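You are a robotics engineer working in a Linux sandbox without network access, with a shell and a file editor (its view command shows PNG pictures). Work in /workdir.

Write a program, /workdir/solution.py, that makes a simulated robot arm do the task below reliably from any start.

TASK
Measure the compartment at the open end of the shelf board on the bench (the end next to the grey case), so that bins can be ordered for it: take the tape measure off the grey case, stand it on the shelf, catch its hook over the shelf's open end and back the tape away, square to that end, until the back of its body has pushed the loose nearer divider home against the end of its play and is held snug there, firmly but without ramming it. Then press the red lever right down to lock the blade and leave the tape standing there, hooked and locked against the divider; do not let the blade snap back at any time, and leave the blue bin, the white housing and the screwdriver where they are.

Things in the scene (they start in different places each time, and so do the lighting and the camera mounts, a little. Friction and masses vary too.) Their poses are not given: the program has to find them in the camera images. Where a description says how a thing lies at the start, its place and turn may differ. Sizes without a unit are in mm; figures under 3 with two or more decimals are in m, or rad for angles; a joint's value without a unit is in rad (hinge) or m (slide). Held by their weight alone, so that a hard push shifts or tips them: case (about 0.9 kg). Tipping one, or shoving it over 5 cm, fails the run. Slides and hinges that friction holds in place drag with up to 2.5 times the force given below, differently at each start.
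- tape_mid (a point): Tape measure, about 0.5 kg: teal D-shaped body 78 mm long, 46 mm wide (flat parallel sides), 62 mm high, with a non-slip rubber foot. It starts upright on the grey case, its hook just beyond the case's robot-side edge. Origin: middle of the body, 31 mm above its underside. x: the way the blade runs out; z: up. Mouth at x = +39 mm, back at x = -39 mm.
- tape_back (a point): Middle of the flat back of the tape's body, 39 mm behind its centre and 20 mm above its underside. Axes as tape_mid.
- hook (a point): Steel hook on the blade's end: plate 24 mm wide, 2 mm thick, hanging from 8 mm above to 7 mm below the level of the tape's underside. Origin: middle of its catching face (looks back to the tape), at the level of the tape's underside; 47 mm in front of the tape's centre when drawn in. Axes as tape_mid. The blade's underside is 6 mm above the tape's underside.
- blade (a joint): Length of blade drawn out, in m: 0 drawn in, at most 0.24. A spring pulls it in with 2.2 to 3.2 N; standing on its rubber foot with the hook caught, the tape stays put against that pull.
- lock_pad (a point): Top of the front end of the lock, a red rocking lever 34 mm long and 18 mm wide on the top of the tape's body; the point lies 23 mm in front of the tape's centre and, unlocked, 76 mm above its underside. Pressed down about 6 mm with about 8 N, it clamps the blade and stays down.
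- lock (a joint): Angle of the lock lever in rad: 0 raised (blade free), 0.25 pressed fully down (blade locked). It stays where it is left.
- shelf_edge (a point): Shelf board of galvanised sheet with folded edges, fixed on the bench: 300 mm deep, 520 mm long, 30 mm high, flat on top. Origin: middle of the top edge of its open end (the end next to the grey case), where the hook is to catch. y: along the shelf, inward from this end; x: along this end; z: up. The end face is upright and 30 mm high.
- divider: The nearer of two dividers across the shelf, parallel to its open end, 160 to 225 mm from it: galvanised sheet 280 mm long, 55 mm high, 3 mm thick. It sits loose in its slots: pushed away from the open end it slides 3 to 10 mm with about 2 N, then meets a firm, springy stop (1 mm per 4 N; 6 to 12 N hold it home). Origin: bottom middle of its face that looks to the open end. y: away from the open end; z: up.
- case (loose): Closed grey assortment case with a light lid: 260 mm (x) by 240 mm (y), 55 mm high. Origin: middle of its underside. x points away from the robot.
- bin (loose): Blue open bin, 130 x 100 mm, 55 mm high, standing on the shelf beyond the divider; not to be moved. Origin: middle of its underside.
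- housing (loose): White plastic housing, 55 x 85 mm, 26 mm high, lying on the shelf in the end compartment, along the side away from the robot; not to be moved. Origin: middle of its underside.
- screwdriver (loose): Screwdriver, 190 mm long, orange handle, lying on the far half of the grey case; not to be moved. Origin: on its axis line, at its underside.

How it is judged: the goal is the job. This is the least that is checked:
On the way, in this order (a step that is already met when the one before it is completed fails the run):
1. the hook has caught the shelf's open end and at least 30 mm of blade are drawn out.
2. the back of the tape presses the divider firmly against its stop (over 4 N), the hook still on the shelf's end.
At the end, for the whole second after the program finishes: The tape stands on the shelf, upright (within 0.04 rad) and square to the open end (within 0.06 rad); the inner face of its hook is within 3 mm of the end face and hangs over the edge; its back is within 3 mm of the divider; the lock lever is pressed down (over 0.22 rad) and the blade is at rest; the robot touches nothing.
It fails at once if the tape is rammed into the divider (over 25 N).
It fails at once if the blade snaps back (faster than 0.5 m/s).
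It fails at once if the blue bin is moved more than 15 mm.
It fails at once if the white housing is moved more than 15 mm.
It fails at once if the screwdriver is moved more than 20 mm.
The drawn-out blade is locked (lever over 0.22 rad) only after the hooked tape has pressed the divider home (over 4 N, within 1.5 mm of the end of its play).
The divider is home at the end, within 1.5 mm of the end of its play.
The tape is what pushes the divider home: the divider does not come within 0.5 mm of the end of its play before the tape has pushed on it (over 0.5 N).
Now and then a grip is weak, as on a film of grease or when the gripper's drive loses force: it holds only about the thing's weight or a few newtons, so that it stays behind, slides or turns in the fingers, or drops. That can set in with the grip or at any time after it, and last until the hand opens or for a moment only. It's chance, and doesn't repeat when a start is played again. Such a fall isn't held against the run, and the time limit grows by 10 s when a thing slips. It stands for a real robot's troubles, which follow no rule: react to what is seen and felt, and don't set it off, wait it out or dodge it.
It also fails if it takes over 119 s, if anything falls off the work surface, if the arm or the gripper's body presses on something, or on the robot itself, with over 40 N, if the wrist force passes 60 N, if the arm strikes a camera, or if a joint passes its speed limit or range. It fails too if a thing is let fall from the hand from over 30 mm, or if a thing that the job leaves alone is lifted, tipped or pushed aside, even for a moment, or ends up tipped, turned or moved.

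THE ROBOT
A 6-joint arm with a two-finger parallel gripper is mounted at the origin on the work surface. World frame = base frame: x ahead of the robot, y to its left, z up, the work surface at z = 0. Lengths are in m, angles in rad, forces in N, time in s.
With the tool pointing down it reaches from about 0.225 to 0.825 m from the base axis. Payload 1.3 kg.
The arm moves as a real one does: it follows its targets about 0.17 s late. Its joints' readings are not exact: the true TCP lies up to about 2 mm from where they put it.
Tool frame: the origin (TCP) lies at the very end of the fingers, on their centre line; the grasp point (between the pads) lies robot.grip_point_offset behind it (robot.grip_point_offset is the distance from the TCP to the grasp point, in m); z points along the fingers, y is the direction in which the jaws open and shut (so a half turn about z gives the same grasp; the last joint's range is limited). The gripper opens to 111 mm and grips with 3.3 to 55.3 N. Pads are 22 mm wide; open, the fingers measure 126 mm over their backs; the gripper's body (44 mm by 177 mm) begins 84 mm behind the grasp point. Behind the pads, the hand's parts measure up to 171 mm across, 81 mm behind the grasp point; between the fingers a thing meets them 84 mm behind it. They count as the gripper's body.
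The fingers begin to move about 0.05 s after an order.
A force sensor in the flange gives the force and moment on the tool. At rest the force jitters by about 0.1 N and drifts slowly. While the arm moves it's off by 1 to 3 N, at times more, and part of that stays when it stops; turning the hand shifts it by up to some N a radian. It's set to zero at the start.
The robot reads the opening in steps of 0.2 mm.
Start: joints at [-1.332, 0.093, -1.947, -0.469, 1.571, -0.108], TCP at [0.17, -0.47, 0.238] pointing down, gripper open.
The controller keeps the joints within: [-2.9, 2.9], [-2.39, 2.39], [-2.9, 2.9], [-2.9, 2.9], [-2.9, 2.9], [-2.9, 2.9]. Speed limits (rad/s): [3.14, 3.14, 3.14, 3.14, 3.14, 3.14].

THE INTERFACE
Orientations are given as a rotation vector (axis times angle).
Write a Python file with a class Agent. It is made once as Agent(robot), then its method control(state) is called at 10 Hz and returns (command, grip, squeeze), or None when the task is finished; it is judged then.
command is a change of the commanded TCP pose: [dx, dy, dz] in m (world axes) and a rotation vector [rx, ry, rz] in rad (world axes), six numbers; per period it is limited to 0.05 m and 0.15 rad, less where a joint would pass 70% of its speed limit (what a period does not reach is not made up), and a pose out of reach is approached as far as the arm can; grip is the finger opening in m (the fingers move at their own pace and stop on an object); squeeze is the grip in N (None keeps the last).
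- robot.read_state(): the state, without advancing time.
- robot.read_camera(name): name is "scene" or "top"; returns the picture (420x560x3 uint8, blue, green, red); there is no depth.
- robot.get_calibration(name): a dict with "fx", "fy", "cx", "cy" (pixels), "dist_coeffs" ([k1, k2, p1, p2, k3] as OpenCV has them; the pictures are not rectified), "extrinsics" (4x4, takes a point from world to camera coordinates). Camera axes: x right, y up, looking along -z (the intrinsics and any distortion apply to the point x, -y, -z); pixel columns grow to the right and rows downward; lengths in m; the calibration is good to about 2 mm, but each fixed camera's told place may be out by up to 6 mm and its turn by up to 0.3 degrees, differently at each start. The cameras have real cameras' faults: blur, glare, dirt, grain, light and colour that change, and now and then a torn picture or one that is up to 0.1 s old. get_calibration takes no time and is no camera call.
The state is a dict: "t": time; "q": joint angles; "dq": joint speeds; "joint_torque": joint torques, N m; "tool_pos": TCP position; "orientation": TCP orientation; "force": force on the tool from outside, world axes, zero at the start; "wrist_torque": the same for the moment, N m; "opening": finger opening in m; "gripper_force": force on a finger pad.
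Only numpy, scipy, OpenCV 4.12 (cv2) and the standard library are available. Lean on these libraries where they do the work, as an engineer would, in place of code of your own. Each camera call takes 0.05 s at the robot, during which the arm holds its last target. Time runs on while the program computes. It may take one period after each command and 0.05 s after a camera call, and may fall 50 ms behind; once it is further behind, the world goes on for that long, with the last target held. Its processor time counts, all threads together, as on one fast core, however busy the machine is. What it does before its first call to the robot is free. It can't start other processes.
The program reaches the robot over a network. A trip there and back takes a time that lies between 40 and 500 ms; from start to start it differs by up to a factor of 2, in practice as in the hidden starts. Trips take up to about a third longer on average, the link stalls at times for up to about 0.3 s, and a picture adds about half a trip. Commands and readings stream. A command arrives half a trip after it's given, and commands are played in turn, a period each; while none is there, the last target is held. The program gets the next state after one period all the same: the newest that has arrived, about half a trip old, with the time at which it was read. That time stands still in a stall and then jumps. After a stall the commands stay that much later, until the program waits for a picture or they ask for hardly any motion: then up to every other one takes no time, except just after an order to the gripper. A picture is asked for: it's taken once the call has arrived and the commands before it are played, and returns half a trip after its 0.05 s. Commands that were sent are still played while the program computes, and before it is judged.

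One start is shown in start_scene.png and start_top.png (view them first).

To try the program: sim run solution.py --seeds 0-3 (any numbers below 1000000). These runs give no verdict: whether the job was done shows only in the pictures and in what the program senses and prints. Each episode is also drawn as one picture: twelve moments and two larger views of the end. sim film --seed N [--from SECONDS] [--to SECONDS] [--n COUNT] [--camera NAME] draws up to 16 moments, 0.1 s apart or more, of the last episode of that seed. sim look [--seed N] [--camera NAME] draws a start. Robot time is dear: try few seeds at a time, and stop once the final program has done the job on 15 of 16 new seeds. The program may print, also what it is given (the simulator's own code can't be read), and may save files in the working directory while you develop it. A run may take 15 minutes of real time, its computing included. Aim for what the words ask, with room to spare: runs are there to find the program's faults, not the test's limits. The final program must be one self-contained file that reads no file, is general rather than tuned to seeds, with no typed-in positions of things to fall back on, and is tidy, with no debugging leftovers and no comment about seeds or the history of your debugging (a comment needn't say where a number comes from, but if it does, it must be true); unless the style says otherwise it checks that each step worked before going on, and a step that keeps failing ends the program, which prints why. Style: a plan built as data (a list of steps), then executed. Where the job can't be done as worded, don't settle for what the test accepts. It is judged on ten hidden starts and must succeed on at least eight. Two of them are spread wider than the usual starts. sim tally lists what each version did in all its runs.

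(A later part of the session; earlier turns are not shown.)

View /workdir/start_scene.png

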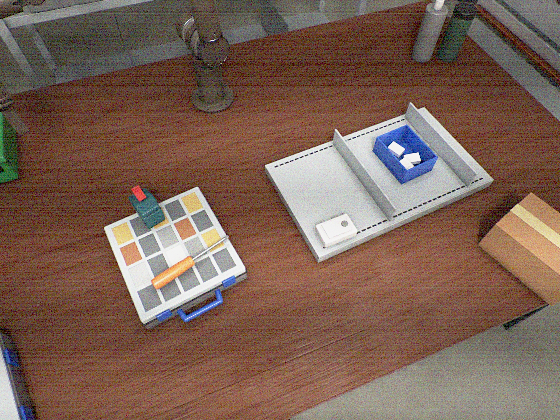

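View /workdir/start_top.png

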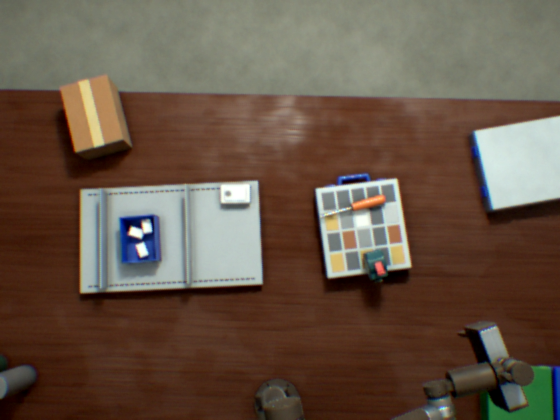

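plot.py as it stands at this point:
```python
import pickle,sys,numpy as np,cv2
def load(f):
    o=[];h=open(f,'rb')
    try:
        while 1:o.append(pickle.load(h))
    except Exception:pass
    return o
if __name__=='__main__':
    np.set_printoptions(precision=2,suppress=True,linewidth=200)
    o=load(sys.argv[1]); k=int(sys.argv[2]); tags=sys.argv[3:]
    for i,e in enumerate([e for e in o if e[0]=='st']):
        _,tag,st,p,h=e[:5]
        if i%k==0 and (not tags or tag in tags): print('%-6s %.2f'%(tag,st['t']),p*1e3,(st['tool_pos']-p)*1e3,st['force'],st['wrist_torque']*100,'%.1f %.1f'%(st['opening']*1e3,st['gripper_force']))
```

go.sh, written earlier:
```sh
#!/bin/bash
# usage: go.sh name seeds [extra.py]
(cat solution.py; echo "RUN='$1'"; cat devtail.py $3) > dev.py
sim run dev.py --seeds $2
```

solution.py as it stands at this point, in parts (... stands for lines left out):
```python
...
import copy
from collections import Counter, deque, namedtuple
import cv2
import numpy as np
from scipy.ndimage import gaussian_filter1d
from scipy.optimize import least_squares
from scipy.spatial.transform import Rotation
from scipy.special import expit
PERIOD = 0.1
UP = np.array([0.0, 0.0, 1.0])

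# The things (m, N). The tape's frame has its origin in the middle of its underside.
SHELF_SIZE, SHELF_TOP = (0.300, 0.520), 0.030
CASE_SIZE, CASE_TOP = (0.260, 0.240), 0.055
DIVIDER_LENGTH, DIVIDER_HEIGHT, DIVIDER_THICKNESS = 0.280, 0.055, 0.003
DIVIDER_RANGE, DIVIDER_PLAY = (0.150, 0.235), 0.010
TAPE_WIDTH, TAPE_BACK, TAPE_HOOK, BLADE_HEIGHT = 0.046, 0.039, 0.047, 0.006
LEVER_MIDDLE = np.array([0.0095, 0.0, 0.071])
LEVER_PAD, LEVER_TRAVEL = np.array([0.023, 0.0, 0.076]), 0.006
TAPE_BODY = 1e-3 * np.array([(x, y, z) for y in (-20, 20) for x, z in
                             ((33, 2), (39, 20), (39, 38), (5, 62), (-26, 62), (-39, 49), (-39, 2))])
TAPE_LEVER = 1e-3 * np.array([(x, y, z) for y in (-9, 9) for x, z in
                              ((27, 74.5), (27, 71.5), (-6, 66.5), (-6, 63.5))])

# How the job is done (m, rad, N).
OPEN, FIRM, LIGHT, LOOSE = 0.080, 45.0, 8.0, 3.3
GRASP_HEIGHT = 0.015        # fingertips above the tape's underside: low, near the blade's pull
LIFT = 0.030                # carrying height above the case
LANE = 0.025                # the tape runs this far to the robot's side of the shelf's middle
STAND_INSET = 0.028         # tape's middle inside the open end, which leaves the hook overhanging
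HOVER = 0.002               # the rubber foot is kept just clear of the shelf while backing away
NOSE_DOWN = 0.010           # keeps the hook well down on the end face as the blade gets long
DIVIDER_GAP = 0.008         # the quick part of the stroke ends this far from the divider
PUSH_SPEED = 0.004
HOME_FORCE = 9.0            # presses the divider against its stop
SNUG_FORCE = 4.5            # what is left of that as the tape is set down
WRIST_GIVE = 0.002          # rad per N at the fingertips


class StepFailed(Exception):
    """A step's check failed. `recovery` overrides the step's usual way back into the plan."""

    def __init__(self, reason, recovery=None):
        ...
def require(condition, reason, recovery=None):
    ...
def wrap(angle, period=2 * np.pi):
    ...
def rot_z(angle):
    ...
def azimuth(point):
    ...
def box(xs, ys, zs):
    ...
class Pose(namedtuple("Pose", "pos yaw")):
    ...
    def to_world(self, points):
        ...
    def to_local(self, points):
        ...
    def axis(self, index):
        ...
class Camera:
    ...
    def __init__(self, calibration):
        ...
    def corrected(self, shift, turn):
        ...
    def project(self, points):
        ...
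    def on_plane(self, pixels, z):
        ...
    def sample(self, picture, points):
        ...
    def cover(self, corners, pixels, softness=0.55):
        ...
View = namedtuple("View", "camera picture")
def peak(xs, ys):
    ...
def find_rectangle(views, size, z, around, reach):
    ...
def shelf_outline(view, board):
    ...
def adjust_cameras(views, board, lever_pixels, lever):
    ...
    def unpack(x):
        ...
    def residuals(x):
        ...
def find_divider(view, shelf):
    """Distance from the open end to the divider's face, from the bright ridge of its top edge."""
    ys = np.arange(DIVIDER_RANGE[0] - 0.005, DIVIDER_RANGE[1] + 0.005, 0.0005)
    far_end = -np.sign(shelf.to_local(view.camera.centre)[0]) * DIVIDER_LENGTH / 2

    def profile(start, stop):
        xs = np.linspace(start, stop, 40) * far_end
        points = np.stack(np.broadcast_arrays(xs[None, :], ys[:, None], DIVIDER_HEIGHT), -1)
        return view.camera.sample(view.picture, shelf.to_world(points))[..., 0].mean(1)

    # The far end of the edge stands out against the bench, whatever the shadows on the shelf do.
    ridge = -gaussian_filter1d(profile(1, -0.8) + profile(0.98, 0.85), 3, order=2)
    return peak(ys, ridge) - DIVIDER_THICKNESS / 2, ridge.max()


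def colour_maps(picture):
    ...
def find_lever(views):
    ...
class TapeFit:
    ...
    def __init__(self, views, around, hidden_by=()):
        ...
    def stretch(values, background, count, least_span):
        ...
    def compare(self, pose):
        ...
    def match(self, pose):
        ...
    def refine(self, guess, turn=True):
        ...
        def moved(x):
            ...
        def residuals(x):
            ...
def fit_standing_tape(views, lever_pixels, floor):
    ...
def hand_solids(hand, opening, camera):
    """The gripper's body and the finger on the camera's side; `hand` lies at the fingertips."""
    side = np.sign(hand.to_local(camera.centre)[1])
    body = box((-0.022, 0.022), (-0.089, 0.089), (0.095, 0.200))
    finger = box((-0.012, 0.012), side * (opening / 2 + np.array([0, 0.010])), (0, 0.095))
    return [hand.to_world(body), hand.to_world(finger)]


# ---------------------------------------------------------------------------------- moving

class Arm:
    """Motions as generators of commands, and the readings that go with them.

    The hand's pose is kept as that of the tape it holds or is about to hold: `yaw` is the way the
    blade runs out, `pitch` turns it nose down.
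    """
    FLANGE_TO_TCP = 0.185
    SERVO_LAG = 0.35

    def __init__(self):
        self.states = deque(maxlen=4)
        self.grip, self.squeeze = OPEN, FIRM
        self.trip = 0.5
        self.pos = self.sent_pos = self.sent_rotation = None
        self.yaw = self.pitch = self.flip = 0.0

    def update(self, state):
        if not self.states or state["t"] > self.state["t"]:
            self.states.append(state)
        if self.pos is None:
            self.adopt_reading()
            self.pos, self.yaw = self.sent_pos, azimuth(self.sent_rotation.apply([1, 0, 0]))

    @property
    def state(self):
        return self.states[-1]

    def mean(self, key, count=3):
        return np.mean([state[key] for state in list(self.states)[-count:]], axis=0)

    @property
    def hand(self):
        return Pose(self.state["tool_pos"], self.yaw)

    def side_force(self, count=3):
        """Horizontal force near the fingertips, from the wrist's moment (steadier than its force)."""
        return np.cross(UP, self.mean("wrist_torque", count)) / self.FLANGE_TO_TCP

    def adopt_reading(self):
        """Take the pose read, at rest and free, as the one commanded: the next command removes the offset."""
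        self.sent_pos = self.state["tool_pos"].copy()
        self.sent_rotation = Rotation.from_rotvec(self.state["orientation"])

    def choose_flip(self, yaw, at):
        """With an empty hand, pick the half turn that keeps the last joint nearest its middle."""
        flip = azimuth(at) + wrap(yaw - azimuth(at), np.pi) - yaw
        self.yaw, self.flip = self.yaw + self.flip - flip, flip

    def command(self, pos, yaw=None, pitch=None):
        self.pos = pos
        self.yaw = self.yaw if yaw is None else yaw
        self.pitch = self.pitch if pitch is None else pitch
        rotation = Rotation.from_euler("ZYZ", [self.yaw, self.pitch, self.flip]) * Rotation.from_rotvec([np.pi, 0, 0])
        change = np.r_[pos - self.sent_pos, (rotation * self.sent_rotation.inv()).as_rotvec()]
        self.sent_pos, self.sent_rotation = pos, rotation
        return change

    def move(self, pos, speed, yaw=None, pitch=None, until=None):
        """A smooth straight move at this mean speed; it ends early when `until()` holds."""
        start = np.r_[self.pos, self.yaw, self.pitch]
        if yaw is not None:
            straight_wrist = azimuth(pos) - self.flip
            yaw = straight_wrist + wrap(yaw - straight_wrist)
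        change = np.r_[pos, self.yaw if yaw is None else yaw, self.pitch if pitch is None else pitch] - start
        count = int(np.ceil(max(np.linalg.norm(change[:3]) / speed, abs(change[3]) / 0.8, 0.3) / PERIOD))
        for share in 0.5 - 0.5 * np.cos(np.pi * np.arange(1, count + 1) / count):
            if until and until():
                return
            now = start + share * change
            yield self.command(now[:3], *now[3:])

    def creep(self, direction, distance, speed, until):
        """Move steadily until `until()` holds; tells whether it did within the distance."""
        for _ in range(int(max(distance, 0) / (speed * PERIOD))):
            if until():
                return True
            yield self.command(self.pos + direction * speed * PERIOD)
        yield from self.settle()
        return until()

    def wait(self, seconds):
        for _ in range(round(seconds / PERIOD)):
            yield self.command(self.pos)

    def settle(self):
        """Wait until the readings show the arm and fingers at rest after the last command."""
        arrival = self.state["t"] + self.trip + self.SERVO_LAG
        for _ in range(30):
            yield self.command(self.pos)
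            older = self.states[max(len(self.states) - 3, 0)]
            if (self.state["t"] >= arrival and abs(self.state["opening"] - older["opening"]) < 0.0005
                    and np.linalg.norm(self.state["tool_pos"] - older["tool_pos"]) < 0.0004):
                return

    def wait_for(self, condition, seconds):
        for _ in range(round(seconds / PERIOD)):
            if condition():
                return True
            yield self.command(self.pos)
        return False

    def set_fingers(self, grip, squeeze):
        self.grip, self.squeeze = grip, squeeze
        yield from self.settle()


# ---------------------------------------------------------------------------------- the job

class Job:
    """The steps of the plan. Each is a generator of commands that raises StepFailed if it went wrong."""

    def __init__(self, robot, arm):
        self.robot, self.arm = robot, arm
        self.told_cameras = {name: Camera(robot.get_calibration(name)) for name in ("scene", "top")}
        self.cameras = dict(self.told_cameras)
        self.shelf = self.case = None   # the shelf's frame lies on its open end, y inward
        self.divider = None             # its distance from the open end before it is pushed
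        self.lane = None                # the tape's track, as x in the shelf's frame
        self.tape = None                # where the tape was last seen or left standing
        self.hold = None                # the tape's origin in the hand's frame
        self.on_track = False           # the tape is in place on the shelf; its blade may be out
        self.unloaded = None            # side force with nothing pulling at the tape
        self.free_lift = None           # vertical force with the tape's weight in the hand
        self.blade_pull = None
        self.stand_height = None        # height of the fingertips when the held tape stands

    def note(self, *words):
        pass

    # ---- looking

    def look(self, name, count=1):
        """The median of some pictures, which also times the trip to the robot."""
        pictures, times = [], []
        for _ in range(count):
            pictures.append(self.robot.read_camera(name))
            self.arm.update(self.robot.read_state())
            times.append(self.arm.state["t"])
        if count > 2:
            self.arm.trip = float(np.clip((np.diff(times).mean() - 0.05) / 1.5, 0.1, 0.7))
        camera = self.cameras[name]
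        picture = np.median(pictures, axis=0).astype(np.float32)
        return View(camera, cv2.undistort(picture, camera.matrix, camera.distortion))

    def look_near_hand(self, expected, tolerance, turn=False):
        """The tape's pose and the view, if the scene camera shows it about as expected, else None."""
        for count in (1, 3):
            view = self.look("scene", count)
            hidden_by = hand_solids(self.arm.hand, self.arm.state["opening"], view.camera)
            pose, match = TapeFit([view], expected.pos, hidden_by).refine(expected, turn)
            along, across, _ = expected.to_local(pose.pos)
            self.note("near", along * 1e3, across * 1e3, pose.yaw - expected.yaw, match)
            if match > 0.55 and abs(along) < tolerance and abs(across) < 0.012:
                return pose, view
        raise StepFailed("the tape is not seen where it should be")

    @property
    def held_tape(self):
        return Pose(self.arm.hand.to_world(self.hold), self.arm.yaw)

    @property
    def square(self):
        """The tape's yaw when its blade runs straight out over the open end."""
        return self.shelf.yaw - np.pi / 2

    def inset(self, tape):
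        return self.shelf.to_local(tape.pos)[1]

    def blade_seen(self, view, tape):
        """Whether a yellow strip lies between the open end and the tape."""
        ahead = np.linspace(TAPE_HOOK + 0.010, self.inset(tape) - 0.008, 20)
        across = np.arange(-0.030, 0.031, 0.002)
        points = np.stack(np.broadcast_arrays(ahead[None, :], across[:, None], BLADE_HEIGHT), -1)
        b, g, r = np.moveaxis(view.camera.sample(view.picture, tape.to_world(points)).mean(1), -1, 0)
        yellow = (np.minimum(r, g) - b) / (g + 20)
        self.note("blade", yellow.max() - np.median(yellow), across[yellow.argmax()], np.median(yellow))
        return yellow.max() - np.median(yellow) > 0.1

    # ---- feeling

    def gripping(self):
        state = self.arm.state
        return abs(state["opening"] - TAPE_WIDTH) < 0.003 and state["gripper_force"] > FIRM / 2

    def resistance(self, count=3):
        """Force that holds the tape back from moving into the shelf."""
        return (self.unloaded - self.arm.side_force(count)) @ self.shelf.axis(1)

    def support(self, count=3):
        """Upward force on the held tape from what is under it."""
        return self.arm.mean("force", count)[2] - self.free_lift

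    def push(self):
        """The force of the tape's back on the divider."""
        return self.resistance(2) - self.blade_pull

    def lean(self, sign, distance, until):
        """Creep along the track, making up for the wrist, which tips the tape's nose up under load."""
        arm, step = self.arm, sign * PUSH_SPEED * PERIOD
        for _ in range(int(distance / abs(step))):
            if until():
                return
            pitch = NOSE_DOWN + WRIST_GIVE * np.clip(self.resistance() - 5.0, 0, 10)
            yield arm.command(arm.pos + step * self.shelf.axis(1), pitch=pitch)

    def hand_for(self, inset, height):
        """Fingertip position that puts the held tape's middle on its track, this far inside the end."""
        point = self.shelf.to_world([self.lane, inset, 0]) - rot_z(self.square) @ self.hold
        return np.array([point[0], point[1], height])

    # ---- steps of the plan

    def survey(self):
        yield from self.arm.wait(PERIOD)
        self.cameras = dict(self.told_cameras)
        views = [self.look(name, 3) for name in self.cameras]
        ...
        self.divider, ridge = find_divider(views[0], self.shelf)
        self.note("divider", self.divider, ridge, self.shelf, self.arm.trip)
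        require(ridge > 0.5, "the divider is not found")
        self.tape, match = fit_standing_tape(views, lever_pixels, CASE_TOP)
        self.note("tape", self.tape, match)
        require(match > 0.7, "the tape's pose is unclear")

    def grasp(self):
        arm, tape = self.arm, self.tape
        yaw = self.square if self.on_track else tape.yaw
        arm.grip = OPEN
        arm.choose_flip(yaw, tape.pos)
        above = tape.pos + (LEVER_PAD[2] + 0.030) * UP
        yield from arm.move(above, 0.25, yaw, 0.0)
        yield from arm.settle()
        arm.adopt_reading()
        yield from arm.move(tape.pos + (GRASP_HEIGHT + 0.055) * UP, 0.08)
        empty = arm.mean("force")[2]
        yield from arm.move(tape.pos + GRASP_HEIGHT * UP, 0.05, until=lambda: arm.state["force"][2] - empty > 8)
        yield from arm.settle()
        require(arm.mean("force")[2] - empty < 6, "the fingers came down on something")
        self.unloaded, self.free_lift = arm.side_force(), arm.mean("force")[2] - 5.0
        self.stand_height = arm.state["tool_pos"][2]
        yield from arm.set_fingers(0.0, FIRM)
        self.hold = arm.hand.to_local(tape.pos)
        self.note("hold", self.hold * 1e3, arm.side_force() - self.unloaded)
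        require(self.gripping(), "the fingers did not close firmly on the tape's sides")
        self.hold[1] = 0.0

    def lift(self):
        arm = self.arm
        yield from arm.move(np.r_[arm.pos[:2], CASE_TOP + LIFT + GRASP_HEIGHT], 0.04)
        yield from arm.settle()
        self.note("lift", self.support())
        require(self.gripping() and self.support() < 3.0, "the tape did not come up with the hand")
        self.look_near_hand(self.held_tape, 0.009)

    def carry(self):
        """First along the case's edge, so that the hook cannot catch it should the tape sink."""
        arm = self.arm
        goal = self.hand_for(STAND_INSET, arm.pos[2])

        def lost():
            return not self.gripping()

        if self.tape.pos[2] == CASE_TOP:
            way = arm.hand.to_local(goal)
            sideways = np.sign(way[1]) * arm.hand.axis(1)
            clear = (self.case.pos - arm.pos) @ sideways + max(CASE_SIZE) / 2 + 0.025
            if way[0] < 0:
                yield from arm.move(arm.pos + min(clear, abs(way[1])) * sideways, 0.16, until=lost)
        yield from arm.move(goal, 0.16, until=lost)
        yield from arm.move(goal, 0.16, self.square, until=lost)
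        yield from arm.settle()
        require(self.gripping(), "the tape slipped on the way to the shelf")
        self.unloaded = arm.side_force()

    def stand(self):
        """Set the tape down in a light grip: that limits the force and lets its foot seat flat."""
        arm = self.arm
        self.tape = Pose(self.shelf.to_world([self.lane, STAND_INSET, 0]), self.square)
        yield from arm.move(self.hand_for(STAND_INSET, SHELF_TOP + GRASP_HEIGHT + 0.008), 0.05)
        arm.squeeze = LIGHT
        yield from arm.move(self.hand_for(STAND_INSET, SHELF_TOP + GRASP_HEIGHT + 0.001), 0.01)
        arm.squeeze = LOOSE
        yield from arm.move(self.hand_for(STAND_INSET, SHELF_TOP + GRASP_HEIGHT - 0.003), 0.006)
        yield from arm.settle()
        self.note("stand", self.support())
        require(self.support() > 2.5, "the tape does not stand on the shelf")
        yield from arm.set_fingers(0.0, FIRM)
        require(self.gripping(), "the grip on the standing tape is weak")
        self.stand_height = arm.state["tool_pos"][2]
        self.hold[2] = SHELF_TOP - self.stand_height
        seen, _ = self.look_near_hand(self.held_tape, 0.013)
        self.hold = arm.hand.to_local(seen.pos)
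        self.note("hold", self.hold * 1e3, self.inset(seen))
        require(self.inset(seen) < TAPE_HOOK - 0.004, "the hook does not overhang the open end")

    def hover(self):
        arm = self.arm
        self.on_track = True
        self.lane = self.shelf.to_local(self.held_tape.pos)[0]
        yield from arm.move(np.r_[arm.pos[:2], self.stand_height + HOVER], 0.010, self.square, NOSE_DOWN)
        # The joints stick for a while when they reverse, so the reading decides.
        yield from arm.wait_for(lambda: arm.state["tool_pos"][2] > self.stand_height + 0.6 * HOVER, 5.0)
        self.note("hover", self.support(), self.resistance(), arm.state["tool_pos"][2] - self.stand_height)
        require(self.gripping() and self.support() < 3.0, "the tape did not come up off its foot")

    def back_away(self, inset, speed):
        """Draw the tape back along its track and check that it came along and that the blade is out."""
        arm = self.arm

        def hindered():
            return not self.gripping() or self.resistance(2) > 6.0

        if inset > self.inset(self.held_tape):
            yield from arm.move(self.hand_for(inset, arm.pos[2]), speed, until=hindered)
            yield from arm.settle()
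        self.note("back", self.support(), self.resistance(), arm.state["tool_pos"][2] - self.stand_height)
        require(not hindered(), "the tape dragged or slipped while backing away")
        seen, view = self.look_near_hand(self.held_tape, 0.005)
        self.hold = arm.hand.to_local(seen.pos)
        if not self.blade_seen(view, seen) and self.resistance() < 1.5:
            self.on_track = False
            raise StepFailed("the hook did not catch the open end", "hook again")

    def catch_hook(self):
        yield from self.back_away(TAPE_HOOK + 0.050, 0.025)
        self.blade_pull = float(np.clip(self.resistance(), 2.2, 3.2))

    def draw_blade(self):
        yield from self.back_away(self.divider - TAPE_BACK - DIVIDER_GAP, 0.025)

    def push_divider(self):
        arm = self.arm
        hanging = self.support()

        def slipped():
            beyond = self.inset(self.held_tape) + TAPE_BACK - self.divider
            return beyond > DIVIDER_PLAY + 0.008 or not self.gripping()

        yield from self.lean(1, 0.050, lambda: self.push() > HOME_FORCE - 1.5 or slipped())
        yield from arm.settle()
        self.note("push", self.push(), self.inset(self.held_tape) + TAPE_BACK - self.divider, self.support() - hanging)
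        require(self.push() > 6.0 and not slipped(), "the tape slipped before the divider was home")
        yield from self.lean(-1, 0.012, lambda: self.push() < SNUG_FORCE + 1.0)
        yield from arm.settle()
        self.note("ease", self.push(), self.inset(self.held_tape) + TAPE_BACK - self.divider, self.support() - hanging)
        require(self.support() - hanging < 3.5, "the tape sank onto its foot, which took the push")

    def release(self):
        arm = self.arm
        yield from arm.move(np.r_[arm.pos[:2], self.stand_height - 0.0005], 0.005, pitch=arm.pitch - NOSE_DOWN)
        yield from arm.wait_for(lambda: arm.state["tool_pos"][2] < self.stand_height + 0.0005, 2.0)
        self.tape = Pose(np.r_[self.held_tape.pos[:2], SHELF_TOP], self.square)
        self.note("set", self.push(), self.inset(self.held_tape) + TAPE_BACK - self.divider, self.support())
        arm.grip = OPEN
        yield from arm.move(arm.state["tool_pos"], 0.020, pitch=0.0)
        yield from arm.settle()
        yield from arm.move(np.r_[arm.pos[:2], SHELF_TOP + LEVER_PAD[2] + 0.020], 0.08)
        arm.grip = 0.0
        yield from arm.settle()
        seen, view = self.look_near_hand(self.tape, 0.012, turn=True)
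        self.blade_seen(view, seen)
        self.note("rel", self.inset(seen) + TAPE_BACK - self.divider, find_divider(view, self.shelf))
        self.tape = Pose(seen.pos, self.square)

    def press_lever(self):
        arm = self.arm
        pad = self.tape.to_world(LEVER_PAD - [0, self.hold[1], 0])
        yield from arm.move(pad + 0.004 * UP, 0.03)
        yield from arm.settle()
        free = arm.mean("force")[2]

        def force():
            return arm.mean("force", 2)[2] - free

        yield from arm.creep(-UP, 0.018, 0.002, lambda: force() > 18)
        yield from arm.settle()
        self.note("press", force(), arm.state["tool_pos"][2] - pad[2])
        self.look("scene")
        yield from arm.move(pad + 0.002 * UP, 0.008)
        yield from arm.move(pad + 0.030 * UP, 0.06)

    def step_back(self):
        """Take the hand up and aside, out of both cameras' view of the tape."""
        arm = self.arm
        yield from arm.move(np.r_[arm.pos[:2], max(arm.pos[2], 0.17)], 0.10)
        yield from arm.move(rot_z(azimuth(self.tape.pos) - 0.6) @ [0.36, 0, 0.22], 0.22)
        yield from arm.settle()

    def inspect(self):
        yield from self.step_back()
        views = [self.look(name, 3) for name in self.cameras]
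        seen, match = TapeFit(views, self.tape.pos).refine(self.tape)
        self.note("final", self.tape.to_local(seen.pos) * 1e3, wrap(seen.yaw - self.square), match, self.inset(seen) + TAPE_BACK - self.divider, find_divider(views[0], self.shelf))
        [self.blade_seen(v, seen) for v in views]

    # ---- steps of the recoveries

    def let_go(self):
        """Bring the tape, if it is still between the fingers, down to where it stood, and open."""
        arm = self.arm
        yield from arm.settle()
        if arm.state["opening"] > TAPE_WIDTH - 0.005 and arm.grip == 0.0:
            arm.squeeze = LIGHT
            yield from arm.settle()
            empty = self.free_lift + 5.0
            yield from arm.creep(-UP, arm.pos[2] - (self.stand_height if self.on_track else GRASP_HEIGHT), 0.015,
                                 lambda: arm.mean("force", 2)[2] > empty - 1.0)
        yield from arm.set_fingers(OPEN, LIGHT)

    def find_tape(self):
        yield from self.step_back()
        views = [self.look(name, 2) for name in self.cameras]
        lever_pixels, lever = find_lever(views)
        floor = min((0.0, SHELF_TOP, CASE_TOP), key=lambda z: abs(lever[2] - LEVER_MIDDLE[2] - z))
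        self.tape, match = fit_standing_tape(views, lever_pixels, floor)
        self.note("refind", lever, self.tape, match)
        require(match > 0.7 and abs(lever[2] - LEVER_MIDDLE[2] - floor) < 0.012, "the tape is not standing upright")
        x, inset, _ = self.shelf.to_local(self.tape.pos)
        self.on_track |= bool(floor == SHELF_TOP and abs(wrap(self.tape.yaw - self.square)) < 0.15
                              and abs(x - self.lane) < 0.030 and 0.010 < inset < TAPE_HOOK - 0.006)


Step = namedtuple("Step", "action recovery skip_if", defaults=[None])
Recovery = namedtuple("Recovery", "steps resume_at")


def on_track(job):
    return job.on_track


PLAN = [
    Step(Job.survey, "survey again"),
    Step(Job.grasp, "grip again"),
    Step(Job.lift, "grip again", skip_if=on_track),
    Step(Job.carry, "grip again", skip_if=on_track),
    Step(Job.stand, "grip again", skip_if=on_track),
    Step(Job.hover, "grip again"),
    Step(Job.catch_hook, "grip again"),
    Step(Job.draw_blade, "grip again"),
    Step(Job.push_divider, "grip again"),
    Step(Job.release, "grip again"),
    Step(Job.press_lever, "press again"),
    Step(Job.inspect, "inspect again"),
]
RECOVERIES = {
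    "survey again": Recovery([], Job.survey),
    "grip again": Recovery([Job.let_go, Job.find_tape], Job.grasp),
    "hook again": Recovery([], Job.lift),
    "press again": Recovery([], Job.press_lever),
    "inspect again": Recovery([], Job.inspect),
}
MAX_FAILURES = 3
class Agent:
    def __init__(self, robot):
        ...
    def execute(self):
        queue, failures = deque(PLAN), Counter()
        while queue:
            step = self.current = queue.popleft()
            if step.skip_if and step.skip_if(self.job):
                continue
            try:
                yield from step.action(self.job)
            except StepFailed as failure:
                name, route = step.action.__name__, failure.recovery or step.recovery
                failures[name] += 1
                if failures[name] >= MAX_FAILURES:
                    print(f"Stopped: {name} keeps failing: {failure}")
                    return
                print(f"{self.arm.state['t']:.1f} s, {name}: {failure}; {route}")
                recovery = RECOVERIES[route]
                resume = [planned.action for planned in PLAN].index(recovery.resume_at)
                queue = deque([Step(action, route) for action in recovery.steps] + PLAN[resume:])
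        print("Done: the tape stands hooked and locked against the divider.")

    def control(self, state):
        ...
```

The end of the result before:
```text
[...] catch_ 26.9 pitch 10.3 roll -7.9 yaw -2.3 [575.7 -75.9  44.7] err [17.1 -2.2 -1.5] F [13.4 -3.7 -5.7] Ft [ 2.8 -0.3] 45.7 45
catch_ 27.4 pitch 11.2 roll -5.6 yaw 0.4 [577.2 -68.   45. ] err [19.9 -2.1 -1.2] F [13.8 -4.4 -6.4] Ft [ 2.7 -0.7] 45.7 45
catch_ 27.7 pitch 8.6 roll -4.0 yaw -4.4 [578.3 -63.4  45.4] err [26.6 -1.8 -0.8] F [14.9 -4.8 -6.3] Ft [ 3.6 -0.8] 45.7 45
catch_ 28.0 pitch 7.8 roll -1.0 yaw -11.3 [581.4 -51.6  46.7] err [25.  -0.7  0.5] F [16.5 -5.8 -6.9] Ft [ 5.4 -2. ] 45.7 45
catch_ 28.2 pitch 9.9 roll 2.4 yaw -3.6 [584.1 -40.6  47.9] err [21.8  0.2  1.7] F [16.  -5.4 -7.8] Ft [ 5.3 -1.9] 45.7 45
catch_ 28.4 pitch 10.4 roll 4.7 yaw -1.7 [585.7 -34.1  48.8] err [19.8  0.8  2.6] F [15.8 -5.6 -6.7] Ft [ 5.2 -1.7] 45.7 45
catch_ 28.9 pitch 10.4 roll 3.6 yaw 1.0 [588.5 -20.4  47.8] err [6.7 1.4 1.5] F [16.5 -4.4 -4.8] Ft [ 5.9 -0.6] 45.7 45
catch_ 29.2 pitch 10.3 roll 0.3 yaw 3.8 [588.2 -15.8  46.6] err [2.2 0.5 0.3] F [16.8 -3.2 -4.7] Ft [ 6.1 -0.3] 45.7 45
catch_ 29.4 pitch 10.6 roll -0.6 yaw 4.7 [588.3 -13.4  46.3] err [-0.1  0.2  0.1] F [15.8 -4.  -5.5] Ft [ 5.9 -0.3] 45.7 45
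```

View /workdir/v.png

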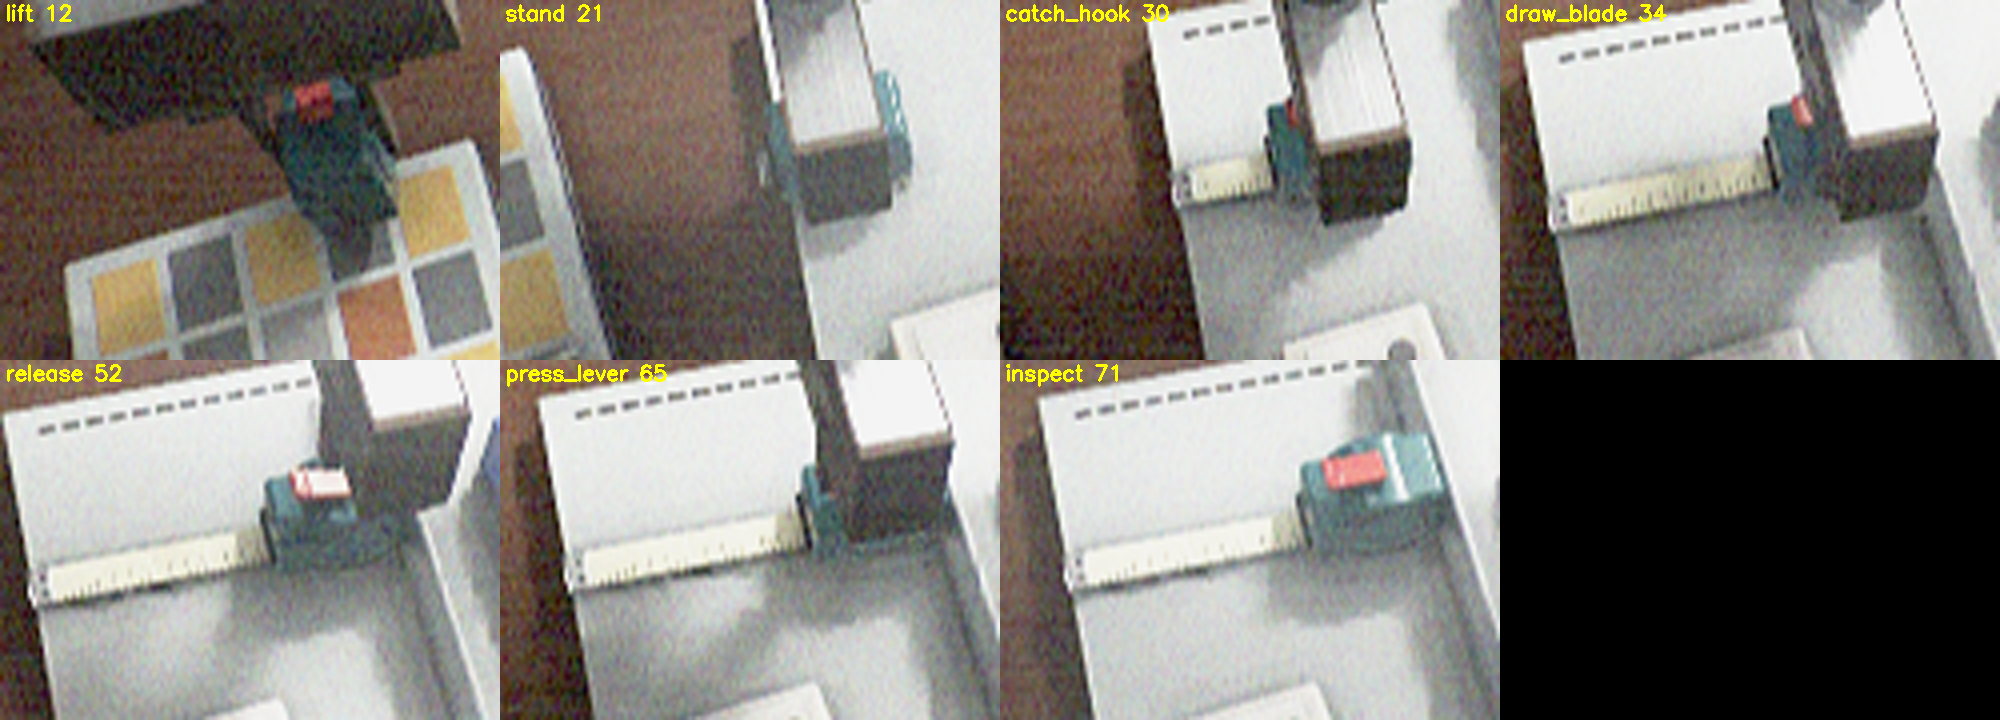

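```bash
cd /workdir; python3 - <<'E'
s=open('solution.py').read()
def rep(a,b):
    global s
    assert a in s,a
    s=s.replace(a,b)
rep("peak(ys, ridge) - DIVIDER_THICKNESS / 2","peak(ys, ridge) - DIVIDER_THICKNESS")
rep("= 0.080, 45.0","= 0.076, 45.0")
rep("NOSE_DOWN = 0.010 ","NOSE_DOWN = 0.014 ")
rep("SNUG_FORCE = 4.5            # what is left of that as the tape is set down\n","")
rep("PUSH_SPEED = 0.004\n","DRAW_SPEED, PUSH_SPEED, PRESS_SPEED = 0.022, 0.004, 0.0025\n")
rep("TAPE_WIDTH, TAPE_BACK,","TAPE_WEIGHT = 5.5\nTAPE_WIDTH, TAPE_BACK,")
rep("np.array([0.023, 0.0, 0.076]), 0.006","np.array([0.023, 0.0, 0.076]), 0.006\nLEVER_MAX_FORCE = 20.0")
rep('''    def creep(self, direction, distance, speed, until):
        """Move steadily until `until()` holds; tells whether it did within the distance."""
        for _ in range(int(max(distance, 0) / (speed * PERIOD))):
            if until():
                return True
            yield self.command(self.pos + direction * speed * PERIOD)
        yield from self.settle()
        return until()
''','''    def creep(self, pos, speed, until):
        """A straight move at a steady speed, which keeps the overrun short when `until()` ends it."""
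        count = int(np.ceil(np.linalg.norm(pos - self.pos) / (speed * PERIOD)))
        for point in np.linspace(self.pos, pos, count + 1)[1:]:
            if until():
                return
            yield self.command(point)
''')
a=s.index('    # ---- feeling'); b=s.index('    # ---- steps of the plan')
s=s[:a]+'''    # ---- feeling

    def between_fingers(self):
        return abs(self.arm.state["opening"] - TAPE_WIDTH) < 0.003

    def gripping(self):
        return self.between_fingers() and self.arm.state["gripper_force"] > FIRM / 2

    def resistance(self, count=3):
        """Force that holds the tape back from moving into the shelf."""
        return (self.unloaded - self.arm.side_force(count)) @ self.shelf.axis(1)

    def support(self):
        """Upward force on the held tape from what is under it."""
        return self.arm.mean("force")[2] - self.hanging

    def hand_for(self, inset, height):
        """Fingertip position that puts the held tape's middle on its track, this far inside the end."""
        point = self.shelf.to_world([self.lane, inset, 0]) - rot_z(self.square) @ self.hold
        return np.r_[point[:2], height]

'''+s[b:]
a=s.index('    def grasp(self)'); b=s.index('    def find_tape(self)')
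s=s[:a]+'''    def grasp(self):
        arm, tape = self.arm, self.tape
        yaw = self.square if self.on_track else tape.yaw
        arm.grip = OPEN
        arm.choose_flip(yaw, tape.pos)
        yield from arm.move(tape.pos + (LEVER_PAD[2] + 0.025) * UP, 0.25, yaw, 0.0)
        yield from arm.settle()
        arm.adopt_reading()
        empty = arm.mean("force")[2]

        def blocked():
            return arm.mean("force", 2)[2] - empty > 7.0

        yield from arm.move(tape.pos + GRASP_HEIGHT * UP, 0.05, until=blocked)
        yield from arm.settle()
        require(not blocked(), "the fingers came down on something")
        self.unloaded, self.hanging = arm.side_force(), arm.mean("force")[2] - TAPE_WEIGHT
        self.stand_height = arm.state["tool_pos"][2]
        yield from arm.set_fingers(0.0, FIRM)
        self.hold = arm.hand.to_local(tape.pos) * [1, 0, 1]
        self.note("hold", arm.hand.to_local(tape.pos) * 1e3, arm.side_force() - self.unloaded)
        require(self.gripping(), "the fingers did not close firmly on the tape's sides")

    def lift(self):
        arm = self.arm
        yield from arm.move(np.r_[arm.pos[:2], CASE_TOP + LIFT + GRASP_HEIGHT], 0.04)
        yield from arm.settle()
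        self.note("lift", self.support())
        require(self.gripping() and self.support() < 3.0, "the tape did not come up with the hand")
        self.look_near_hand(self.held_tape, 0.009)

    def carry(self):
        """Along the case's edge first and turning last, so the hook cannot catch if the tape sinks."""
        arm = self.arm
        goal = self.hand_for(STAND_INSET, arm.pos[2])

        def lost():
            return not self.between_fingers()

        way = arm.hand.to_local(goal)
        if self.tape.pos[2] == CASE_TOP and way[0] < 0:
            sideways = np.sign(way[1]) * arm.hand.axis(1)
            clear = (self.case.pos - arm.pos) @ sideways + max(CASE_SIZE) / 2 + 0.025
            yield from arm.move(arm.pos + min(clear, abs(way[1])) * sideways, 0.16, until=lost)
        yield from arm.move(goal, 0.16, until=lost)
        yield from arm.move(goal, 0.16, self.square, until=lost)
        yield from arm.settle()
        require(not lost(), "the tape slipped out on the way to the shelf")
        self.unloaded = arm.side_force()
        self.note("carried", self.support())

    def lower(self):
        arm = self.arm
        self.tape = Pose(self.shelf.to_world([self.lane, STAND_INSET, 0]), self.square)
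        self.stand_height = SHELF_TOP + GRASP_HEIGHT
        arm.squeeze = LIGHT
        yield from arm.move(self.hand_for(STAND_INSET, self.stand_height + 0.004), 0.035)
        require(self.between_fingers(), "the tape slipped out above the shelf")

    def seat(self):
        """Stand the tape down in a loose grip, which limits the force and lets its foot lie flat."""
        arm = self.arm
        arm.squeeze = LOOSE
        yield from arm.move(np.r_[arm.pos[:2], self.stand_height - 0.003], 0.007, pitch=0.0)
        yield from arm.settle()
        self.note("seat", self.support())
        require(self.support() > 2.5, "the tape does not stand on the shelf")
        yield from arm.set_fingers(0.0, FIRM)
        require(self.gripping(), "the grip on the standing tape is weak")
        self.stand_height = arm.state["tool_pos"][2]
        self.hold[2] = SHELF_TOP - self.stand_height
        seen, _ = self.look_near_hand(self.held_tape, 0.013)
        self.hold = arm.hand.to_local(seen.pos)
        self.note("hold", self.hold * 1e3, self.inset(seen))
        require(self.on_track or self.inset(seen) < TAPE_HOOK - 0.004, "the hook does not overhang the open end")

    def hover(self):
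        arm = self.arm
        self.on_track = True
        self.lane = self.shelf.to_local(self.held_tape.pos)[0]
        yield from arm.move(np.r_[arm.pos[:2], self.stand_height + HOVER], 0.010, self.square, NOSE_DOWN)
        # The joints stick for a while when they reverse, so the force tells when the foot is clear.
        lifted = yield from arm.wait_for(lambda: self.support() < 2.0, 3.5)
        self.note("hover", self.support(), self.resistance(), arm.state["tool_pos"][2] - self.stand_height)
        require(self.gripping() and (lifted or arm.state["tool_pos"][2] < self.stand_height + HOVER / 2),
                "the tape did not come up with the hand")

    def back_away(self, inset):
        """Draw the tape back along its track; check that it came along and that the blade is out."""
        arm = self.arm

        def dragging():
            return self.support() > 3.5 and self.resistance(2) > 4.0

        def hindered():
            return not self.gripping() or dragging() or self.resistance(2) > 7.0

        if inset > self.inset(self.held_tape):
            yield from arm.creep(self.hand_for(inset, arm.pos[2]), DRAW_SPEED, hindered)
        yield from arm.settle()
        self.note("back", self.support(), self.resistance(), arm.state["tool_pos"][2] - self.stand_height)
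        require(self.gripping(), "the grip gave way while backing away")
        seen, view = self.look_near_hand(self.held_tape, 0.006)
        self.hold = arm.hand.to_local(seen.pos)
        require(self.inset(seen) > inset - 0.008 and self.support() < 3.5, "the foot drags on the shelf", "seat again")
        if not self.blade_seen(view, seen) and self.resistance() < 1.5:
            self.on_track = False
            raise StepFailed("the hook did not catch the open end", "hook again")

    def catch_hook(self):
        yield from self.back_away(TAPE_HOOK + 0.045)
        self.blade_pull = float(np.clip(self.resistance(), 2.2, 3.5))

    def draw_blade(self):
        yield from self.back_away(self.divider - TAPE_BACK - DIVIDER_GAP)

    def push_divider(self):
        arm, step = self.arm, PUSH_SPEED * PERIOD
        support_before = self.support()

        def push():
            return self.resistance(2) - self.blade_pull

        def slipped():
            beyond = self.inset(self.held_tape) + TAPE_BACK - self.divider
            return beyond > DIVIDER_PLAY + 0.008 or not self.gripping()

        for _ in range(int(0.050 / step)):
            if push() > HOME_FORCE - 1.5 or slipped():
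                break
            # The wrist gives under the load and would tip the hook up, so the hand leans against that.
            pitch = NOSE_DOWN + WRIST_GIVE * np.clip(self.resistance() - 5.0, 0, 10)
            yield arm.command(arm.pos + step * self.shelf.axis(1), pitch=pitch)
        yield from arm.settle()
        self.note("push", push(), self.inset(self.held_tape) + TAPE_BACK - self.divider, self.support() - support_before)
        require(push() > 6.0 and not slipped(), "the tape slipped before the divider was home")
        yield from self.relax()
        self.note("ease", push(), self.inset(self.held_tape) + TAPE_BACK - self.divider, self.support() - support_before)
        require(self.support() - support_before < 4.0, "the tape sank onto its foot, which took the push", "seat again")

    def release(self):
        arm = self.arm
        yield from arm.move(np.r_[arm.pos[:2], self.stand_height - 0.002], 0.010, pitch=NOSE_DOWN / 2)
        yield from arm.wait_for(lambda: arm.state["tool_pos"][2] < self.stand_height + 0.0006, 1.5)
        self.tape = Pose(np.r_[self.held_tape.pos[:2], SHELF_TOP], self.square)
        self.note("set", self.resistance(), arm.state["tool_pos"][2] - self.stand_height, self.support())
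        yield from arm.set_fingers(OPEN, FIRM)
        yield from arm.move(np.r_[arm.pos[:2], SHELF_TOP + LEVER_PAD[2] + 0.020], 0.08, pitch=0.0)
        yield from arm.set_fingers(0.0, FIRM)
        seen, _ = self.look_near_hand(self.tape, 0.005)
        self.tape = Pose(self.tape.to_world([self.tape.to_local(seen.pos)[0], 0, 0]), self.square)

    def press_lever(self):
        """Press with the shut fingertips until the force rises well above what moves the lever."""
        arm, across = self.arm, self.tape.axis(1)
        pad = self.tape.to_world(LEVER_PAD - [0, self.hold[1], 0])
        yield from arm.move(pad + 0.004 * UP, 0.03)
        yield from arm.settle()
        free, free_side = arm.mean("force")[2], arm.side_force()
        touch_height, sliding_force, bottomed = None, 0.0, False
        while not bottomed and arm.pos[2] > pad[2] - 0.024 and arm.state["tool_pos"][2] > pad[2] - 0.011:
            force, height = arm.mean("force", 2)[2] - free, arm.state["tool_pos"][2]
            if touch_height is None and force > 2.5:
                touch_height = height
            travel = 0.0 if touch_height is None else touch_height - height
            if travel < 0.75 * LEVER_TRAVEL:
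                sliding_force = max(sliding_force, force)
            bottomed = force > min(sliding_force, LEVER_MAX_FORCE) + 4.0
            # The hand yields sideways, so that the arm's sag does not roll the tape over.
            side = np.clip((arm.side_force(2) - free_side) @ across, -4, 4) if touch_height else 0.0
            yield arm.command(arm.pos + PERIOD * (SIDE_YIELD * side * across - PRESS_SPEED * UP))
        yield from arm.settle()
        depth = pad[2] - arm.state["tool_pos"][2]
        self.note("press", sliding_force, arm.mean("force")[2] - free, depth, touch_height - arm.state["tool_pos"][2], arm.side_force() - free_side)
        yield from arm.move(pad + 0.030 * UP, 0.07)
        require(bottomed and abs(depth - LEVER_TRAVEL) < 0.004, "the lever did not go down to its stop")

    def inspect(self):
        yield from self.step_back()
        views = [self.look(name, 2) for name in self.cameras]
        seen, match = TapeFit(views, self.tape.pos).refine(self.tape)
        divider, _ = find_divider(views[0], self.shelf)
        gap = divider - TAPE_BACK - self.inset(seen)
        self.note("final", self.tape.to_local(seen.pos) * 1e3, wrap(seen.yaw - self.square), match, "gap", gap, "moved", divider - self.divider)
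        require(match > 0.7 and abs(gap) < 0.005, "the tape is not seen standing against the divider")
        require(any([self.blade_seen(view, seen) for view in views]), "the blade is not seen drawn out")
        print(f"The compartment is about {1000 * divider:.0f} mm long, by the cameras.")

    # ---- steps of the recoveries

    def relax(self):
        """Take back what the commands have run ahead of the loaded arm."""
        arm = self.arm
        yield from arm.move(np.r_[arm.state["tool_pos"][:2], arm.pos[2]], 0.020, pitch=min(arm.pitch, NOSE_DOWN))
        yield from arm.settle()

    def let_go(self):
        """Lower the tape, if it still hangs between the fingers, until it stands; then open."""
        arm = self.arm
        if self.between_fingers():
            arm.squeeze = LIGHT
            lowest = self.stand_height - 0.002 if self.on_track else self.tape.pos[2] + GRASP_HEIGHT - 0.002
            yield from arm.creep(np.r_[arm.state["tool_pos"][:2], lowest], 0.020, lambda: self.support() > TAPE_WEIGHT)
            yield from arm.wait(0.5)
        yield from arm.set_fingers(OPEN, LIGHT)

    def step_back(self):
        """Take the hand up and aside, out of both cameras' view of the tape."""
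        arm = self.arm
        yield from arm.move(np.r_[arm.pos[:2], max(arm.pos[2], 0.15)], 0.10)
        yield from arm.move(rot_z(azimuth(self.tape.pos) - 0.6) @ [0.36, 0, 0.22], 0.22)
        yield from arm.wait(0.3)

'''+s[b:]
rep("WRIST_GIVE = 0.002 ","SIDE_YIELD = 0.0012         # m/s per N\nWRIST_GIVE = 0.002 ")
rep("self.free_lift = None           #","self.hanging = None             #")
rep('''    Step(Job.stand, "grip again", skip_if=on_track),
''','''    Step(Job.lower, "grip again", skip_if=on_track),
    Step(Job.seat, "grip again", skip_if=on_track),
''')
rep('''    "hook again"''','''    "seat again": Recovery([Step(Job.seat, "grip again")], Job.hover),
    "hook again"''')
rep("Recovery([Job.let_go, Job.find_tape], Job.grasp)",'Recovery([Step(Job.let_go, "grip again"), Step(Job.find_tape, "grip again")], Job.grasp)')
rep("deque([Step(action, route) for action in recovery.steps] + PLAN[resume:])","deque(recovery.steps + PLAN[resume:])")
rep("np.median(yellow) > 0.1","np.median(yellow) > 0.03")
open('solution.py','w').write(s)
E
cat > stats.py <<'E'
# hook engagement estimate and side forces from logs
from plot import load
import numpy as np,sys
from scipy.spatial.transform import Rotation as R
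for f in sys.argv[1:]:
    o=load(f); info=[e for e in o if e[0]=='info'][0][1]; o=[e for e in o if e[0]=='st']
    S=R.from_rotvec([0,0,info['shelf'][1]]); rows=[]; last=None; z0=None; T={}
    for _,tag,st,p,h in o:
        T[tag]=T.get(tag,0)+.1
        m=(R.from_rotvec([0,0,-h])*R.from_rotvec(st['orientation'])).as_matrix(); pitch=-m[0,2]
        if tag=='hover' and last!='hover': z0,p0=st['tool_pos'][2],pitch
        last=tag
        if tag in('hover','catch_hook','draw_blade','push_divider'):
            L=S.inv().apply(st['tool_pos']-info['shelf'][0])[1]; dz=st['tool_pos'][2]-z0
            if L>40e-3: rows.append((7-dz*1e3+(pitch-p0)*max(L,.047)*1e3,dz*1e3,st['t']))
    r=np.array(rows); i=r[:,0].argmin()
    print(f,'engage min %.1f at %.1f max %.1f; dz %.1f..%.1f'%(r[i,0],r[i,2],r[:,0].max(),r[:,1].min(),r[:,1].max()),' '.join('%s %.0f'%(k[:5],v) for k,v in T.items()))
E
./go.sh e 1-2; python3 stats.py log/e_*.pkl log/d_*
```

```text
seed 1: ran (84.48 s, 0.5 s of it while the program computed)
  peaks (forces smoothed over 0.04 s; joint_speed as a share of its limit): {'wrist_N': 17.66, 'joint_speed': 0.46}
  printed:
    log/e_9463.pkl
      3.9 case Pose(pos=array([ 0.621, -0.226,  0.055]), yaw=np.float64(-0.2757963267948995)) 0.8222
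      3.9 board Pose(pos=array([0.541, 0.252, 0.03 ]), yaw=np.float64(0.14420367320509953)) 0.9128
      3.9 divider 0.1848 3.0324 Pose(pos=array([ 0.581, -0.009,  0.03 ]), yaw=np.float64(0.13468996017205884)) 0.4083
      3.9 tape Pose(pos=array([ 0.511, -0.238,  0.055]), yaw=np.float64(2.7728681742159282)) 0.9391
      11.1 hold [  0.01   -4.192 -15.233] [-1.027 -0.56   0.   ]
      13.1 lift -0.5866
      13.8 near 1.1705 -4.3751 0.0 0.9321
      19.1 carried -0.7708
      22.5 seat 10.1858
      23.9 near -10.3306 -1.4725 0.0 0.9527
      23.9 hold [-10.321  -1.472 -14.049] 0.0355
      28.0 hover 10.3651 2.117 0.0
      29.9 back 0.0641 3.1991 0.0008
      30.5 near 1.5404 1.4954 0.0 0.9536
    30.5 s, catch_hook: the foot drags on the shelf; seat again
      32.1 seat 9.7528
      33.8 near 1.9624 -0.844 0.0 0.9649
      33.8 hold [ -7.523  -1.353 -16.144] 0.0546
      38.1 hover 3.0466 5.6067 0.0002
      40.1 back 5.0459 7.989 0.0002
      40.9 near 0.0684 0.6847 0.0 0.9563
    40.9 s, catch_hook: the foot drags on the shelf; seat again
      42.6 seat 4.2572
      44.1 near 10.174 -0.2869 0.0 0.9674
      44.1 hold [  2.732  -0.955 -15.815] 0.0715
      45.5 hover 1.2819 2.9655 0.0006
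      47.4 back -1.668 2.3437 0.0019
      48.2 near 0.7925 0.158 0.0 0.969
      48.2 blade 0.0825 0.008 0.0073
      51.6 back -0.6873 2.9793 0.0025
      52.4 near -0.6119 -0.3498 0.0 0.9641
      52.4 blade 0.0836 0.008 0.0054
      59.4 push 8.7801 0.0076 2.1225
      60.8 ease 6.8494 0.0068 1.7666
      61.9 set 8.4062 -0.0 4.4045
      67.0 near -0.2503 -0.2179 0.0 0.9527
      77.4 press 7.6834 14.8773 0.0077 0.0073 [-7.183 -1.562  0.   ]
      83.0 final [1.827 0.937 0.   ] 0.0122 0.9019 gap 0.0017 moved 0.0066
      83.0 blade 0.044 0.008 -0.0002
      83.0 blade 0.0852 0.004 -0.0809
    The compartment is about 191 mm long, by the cameras.
    Done: the tape stands hooked and locked against the divider.
    end t=80.1
seed 2: ran (45.87 s, 0.29 s of it while the program computed)
  peaks (forces smoothed over 0.04 s; joint_speed as a share of its limit): {'wrist_N': 14.01, 'joint_speed': 0.38}
  printed:
    log/e_5621.pkl
      2.9 case Pose(pos=array([ 0.617, -0.345,  0.055]), yaw=np.float64(0.004203673205099845)) 0.9546
      2.9 board Pose(pos=array([0.602, 0.132, 0.03 ]), yaw=np.float64(-0.13579632679489984)) 0.9702
      2.9 divider 0.2002 7.0065 Pose(pos=array([ 0.568, -0.128,  0.03 ]), yaw=np.float64(-0.12290784888797339)) 0.2778
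      2.9 tape Pose(pos=array([ 0.513, -0.282,  0.055]), yaw=np.float64(3.058260471581055)) 0.943
      9.6 hold [ -0.892  -2.689 -15.2  ] [-0.249 -1.3    0.   ]
      11.7 lift -1.152
      12.4 near 1.9519 -4.1051 0.0 0.952
      16.4 carried -0.7091
      19.7 seat 10.7093
      20.9 near -5.1937 -0.2727 0.0 0.869
      20.9 hold [ -6.09   -0.274 -14.063] 0.0325
      25.0 hover 12.9489 1.5369 -0.0001
      26.7 back 7.7811 7.523 -0.0001
      27.3 near 0.1468 -0.7499 0.0 0.8648
    27.3 s, catch_hook: the foot drags on the shelf; seat again
      28.8 seat 8.3814
      30.0 near 9.807 0.723 0.0 0.9162
      30.0 hold [  3.863  -0.299 -13.018] 0.0451
      33.9 hover 7.8682 7.0093 0.0
      34.6 back 7.8631 6.973 0.0
      35.2 near -0.0228 0.2306 0.0 0.9226
    35.2 s, catch_hook: the foot drags on the shelf; seat again
      36.9 seat 10.6139
      38.2 near 2.5086 0.0257 0.0 0.9599
      38.2 hold [  6.348  -0.045 -11.218] 0.0457
      42.1 hover 11.6327 1.8533 0.0
      43.8 back 11.8339 11.8959 0.0004
      44.4 near -0.7372 0.1175 0.0 0.9549
    Stopped: catch_hook keeps failing: the foot drags on the shelf
    end t=43.8
seed 1 drawn, picture: /workdir/pics/film_30_1.png
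seed 2 drawn, picture: /workdir/pics/film_30_2.png
2 run
log/e_5621.pkl engage min 5.5 at 43.8 max 7.4; dz -0.0..0.4 surve 0 grasp 6 lift 2 carry 4 lower 2 seat 7 hover 12 catch 4
log/e_9463.pkl engage min 4.9 at 51.1 max 7.8; dz -0.0..3.9 surve 0 grasp 7 lift 2 carry 5 lower 2 seat 7 hover 10 catch 6 draw_ 3 push_ 8 relea 5 press 11 inspe 2
log/d_9621.pkl engage min 3.2 at 28.4 max 7.4; dz 0.9..4.6 surve 0 grasp 6 lift 2 carry 5 stand 4 hover 5 catch 3 draw_ 4 push_ 10 relea 7 press 15 inspe 3
```

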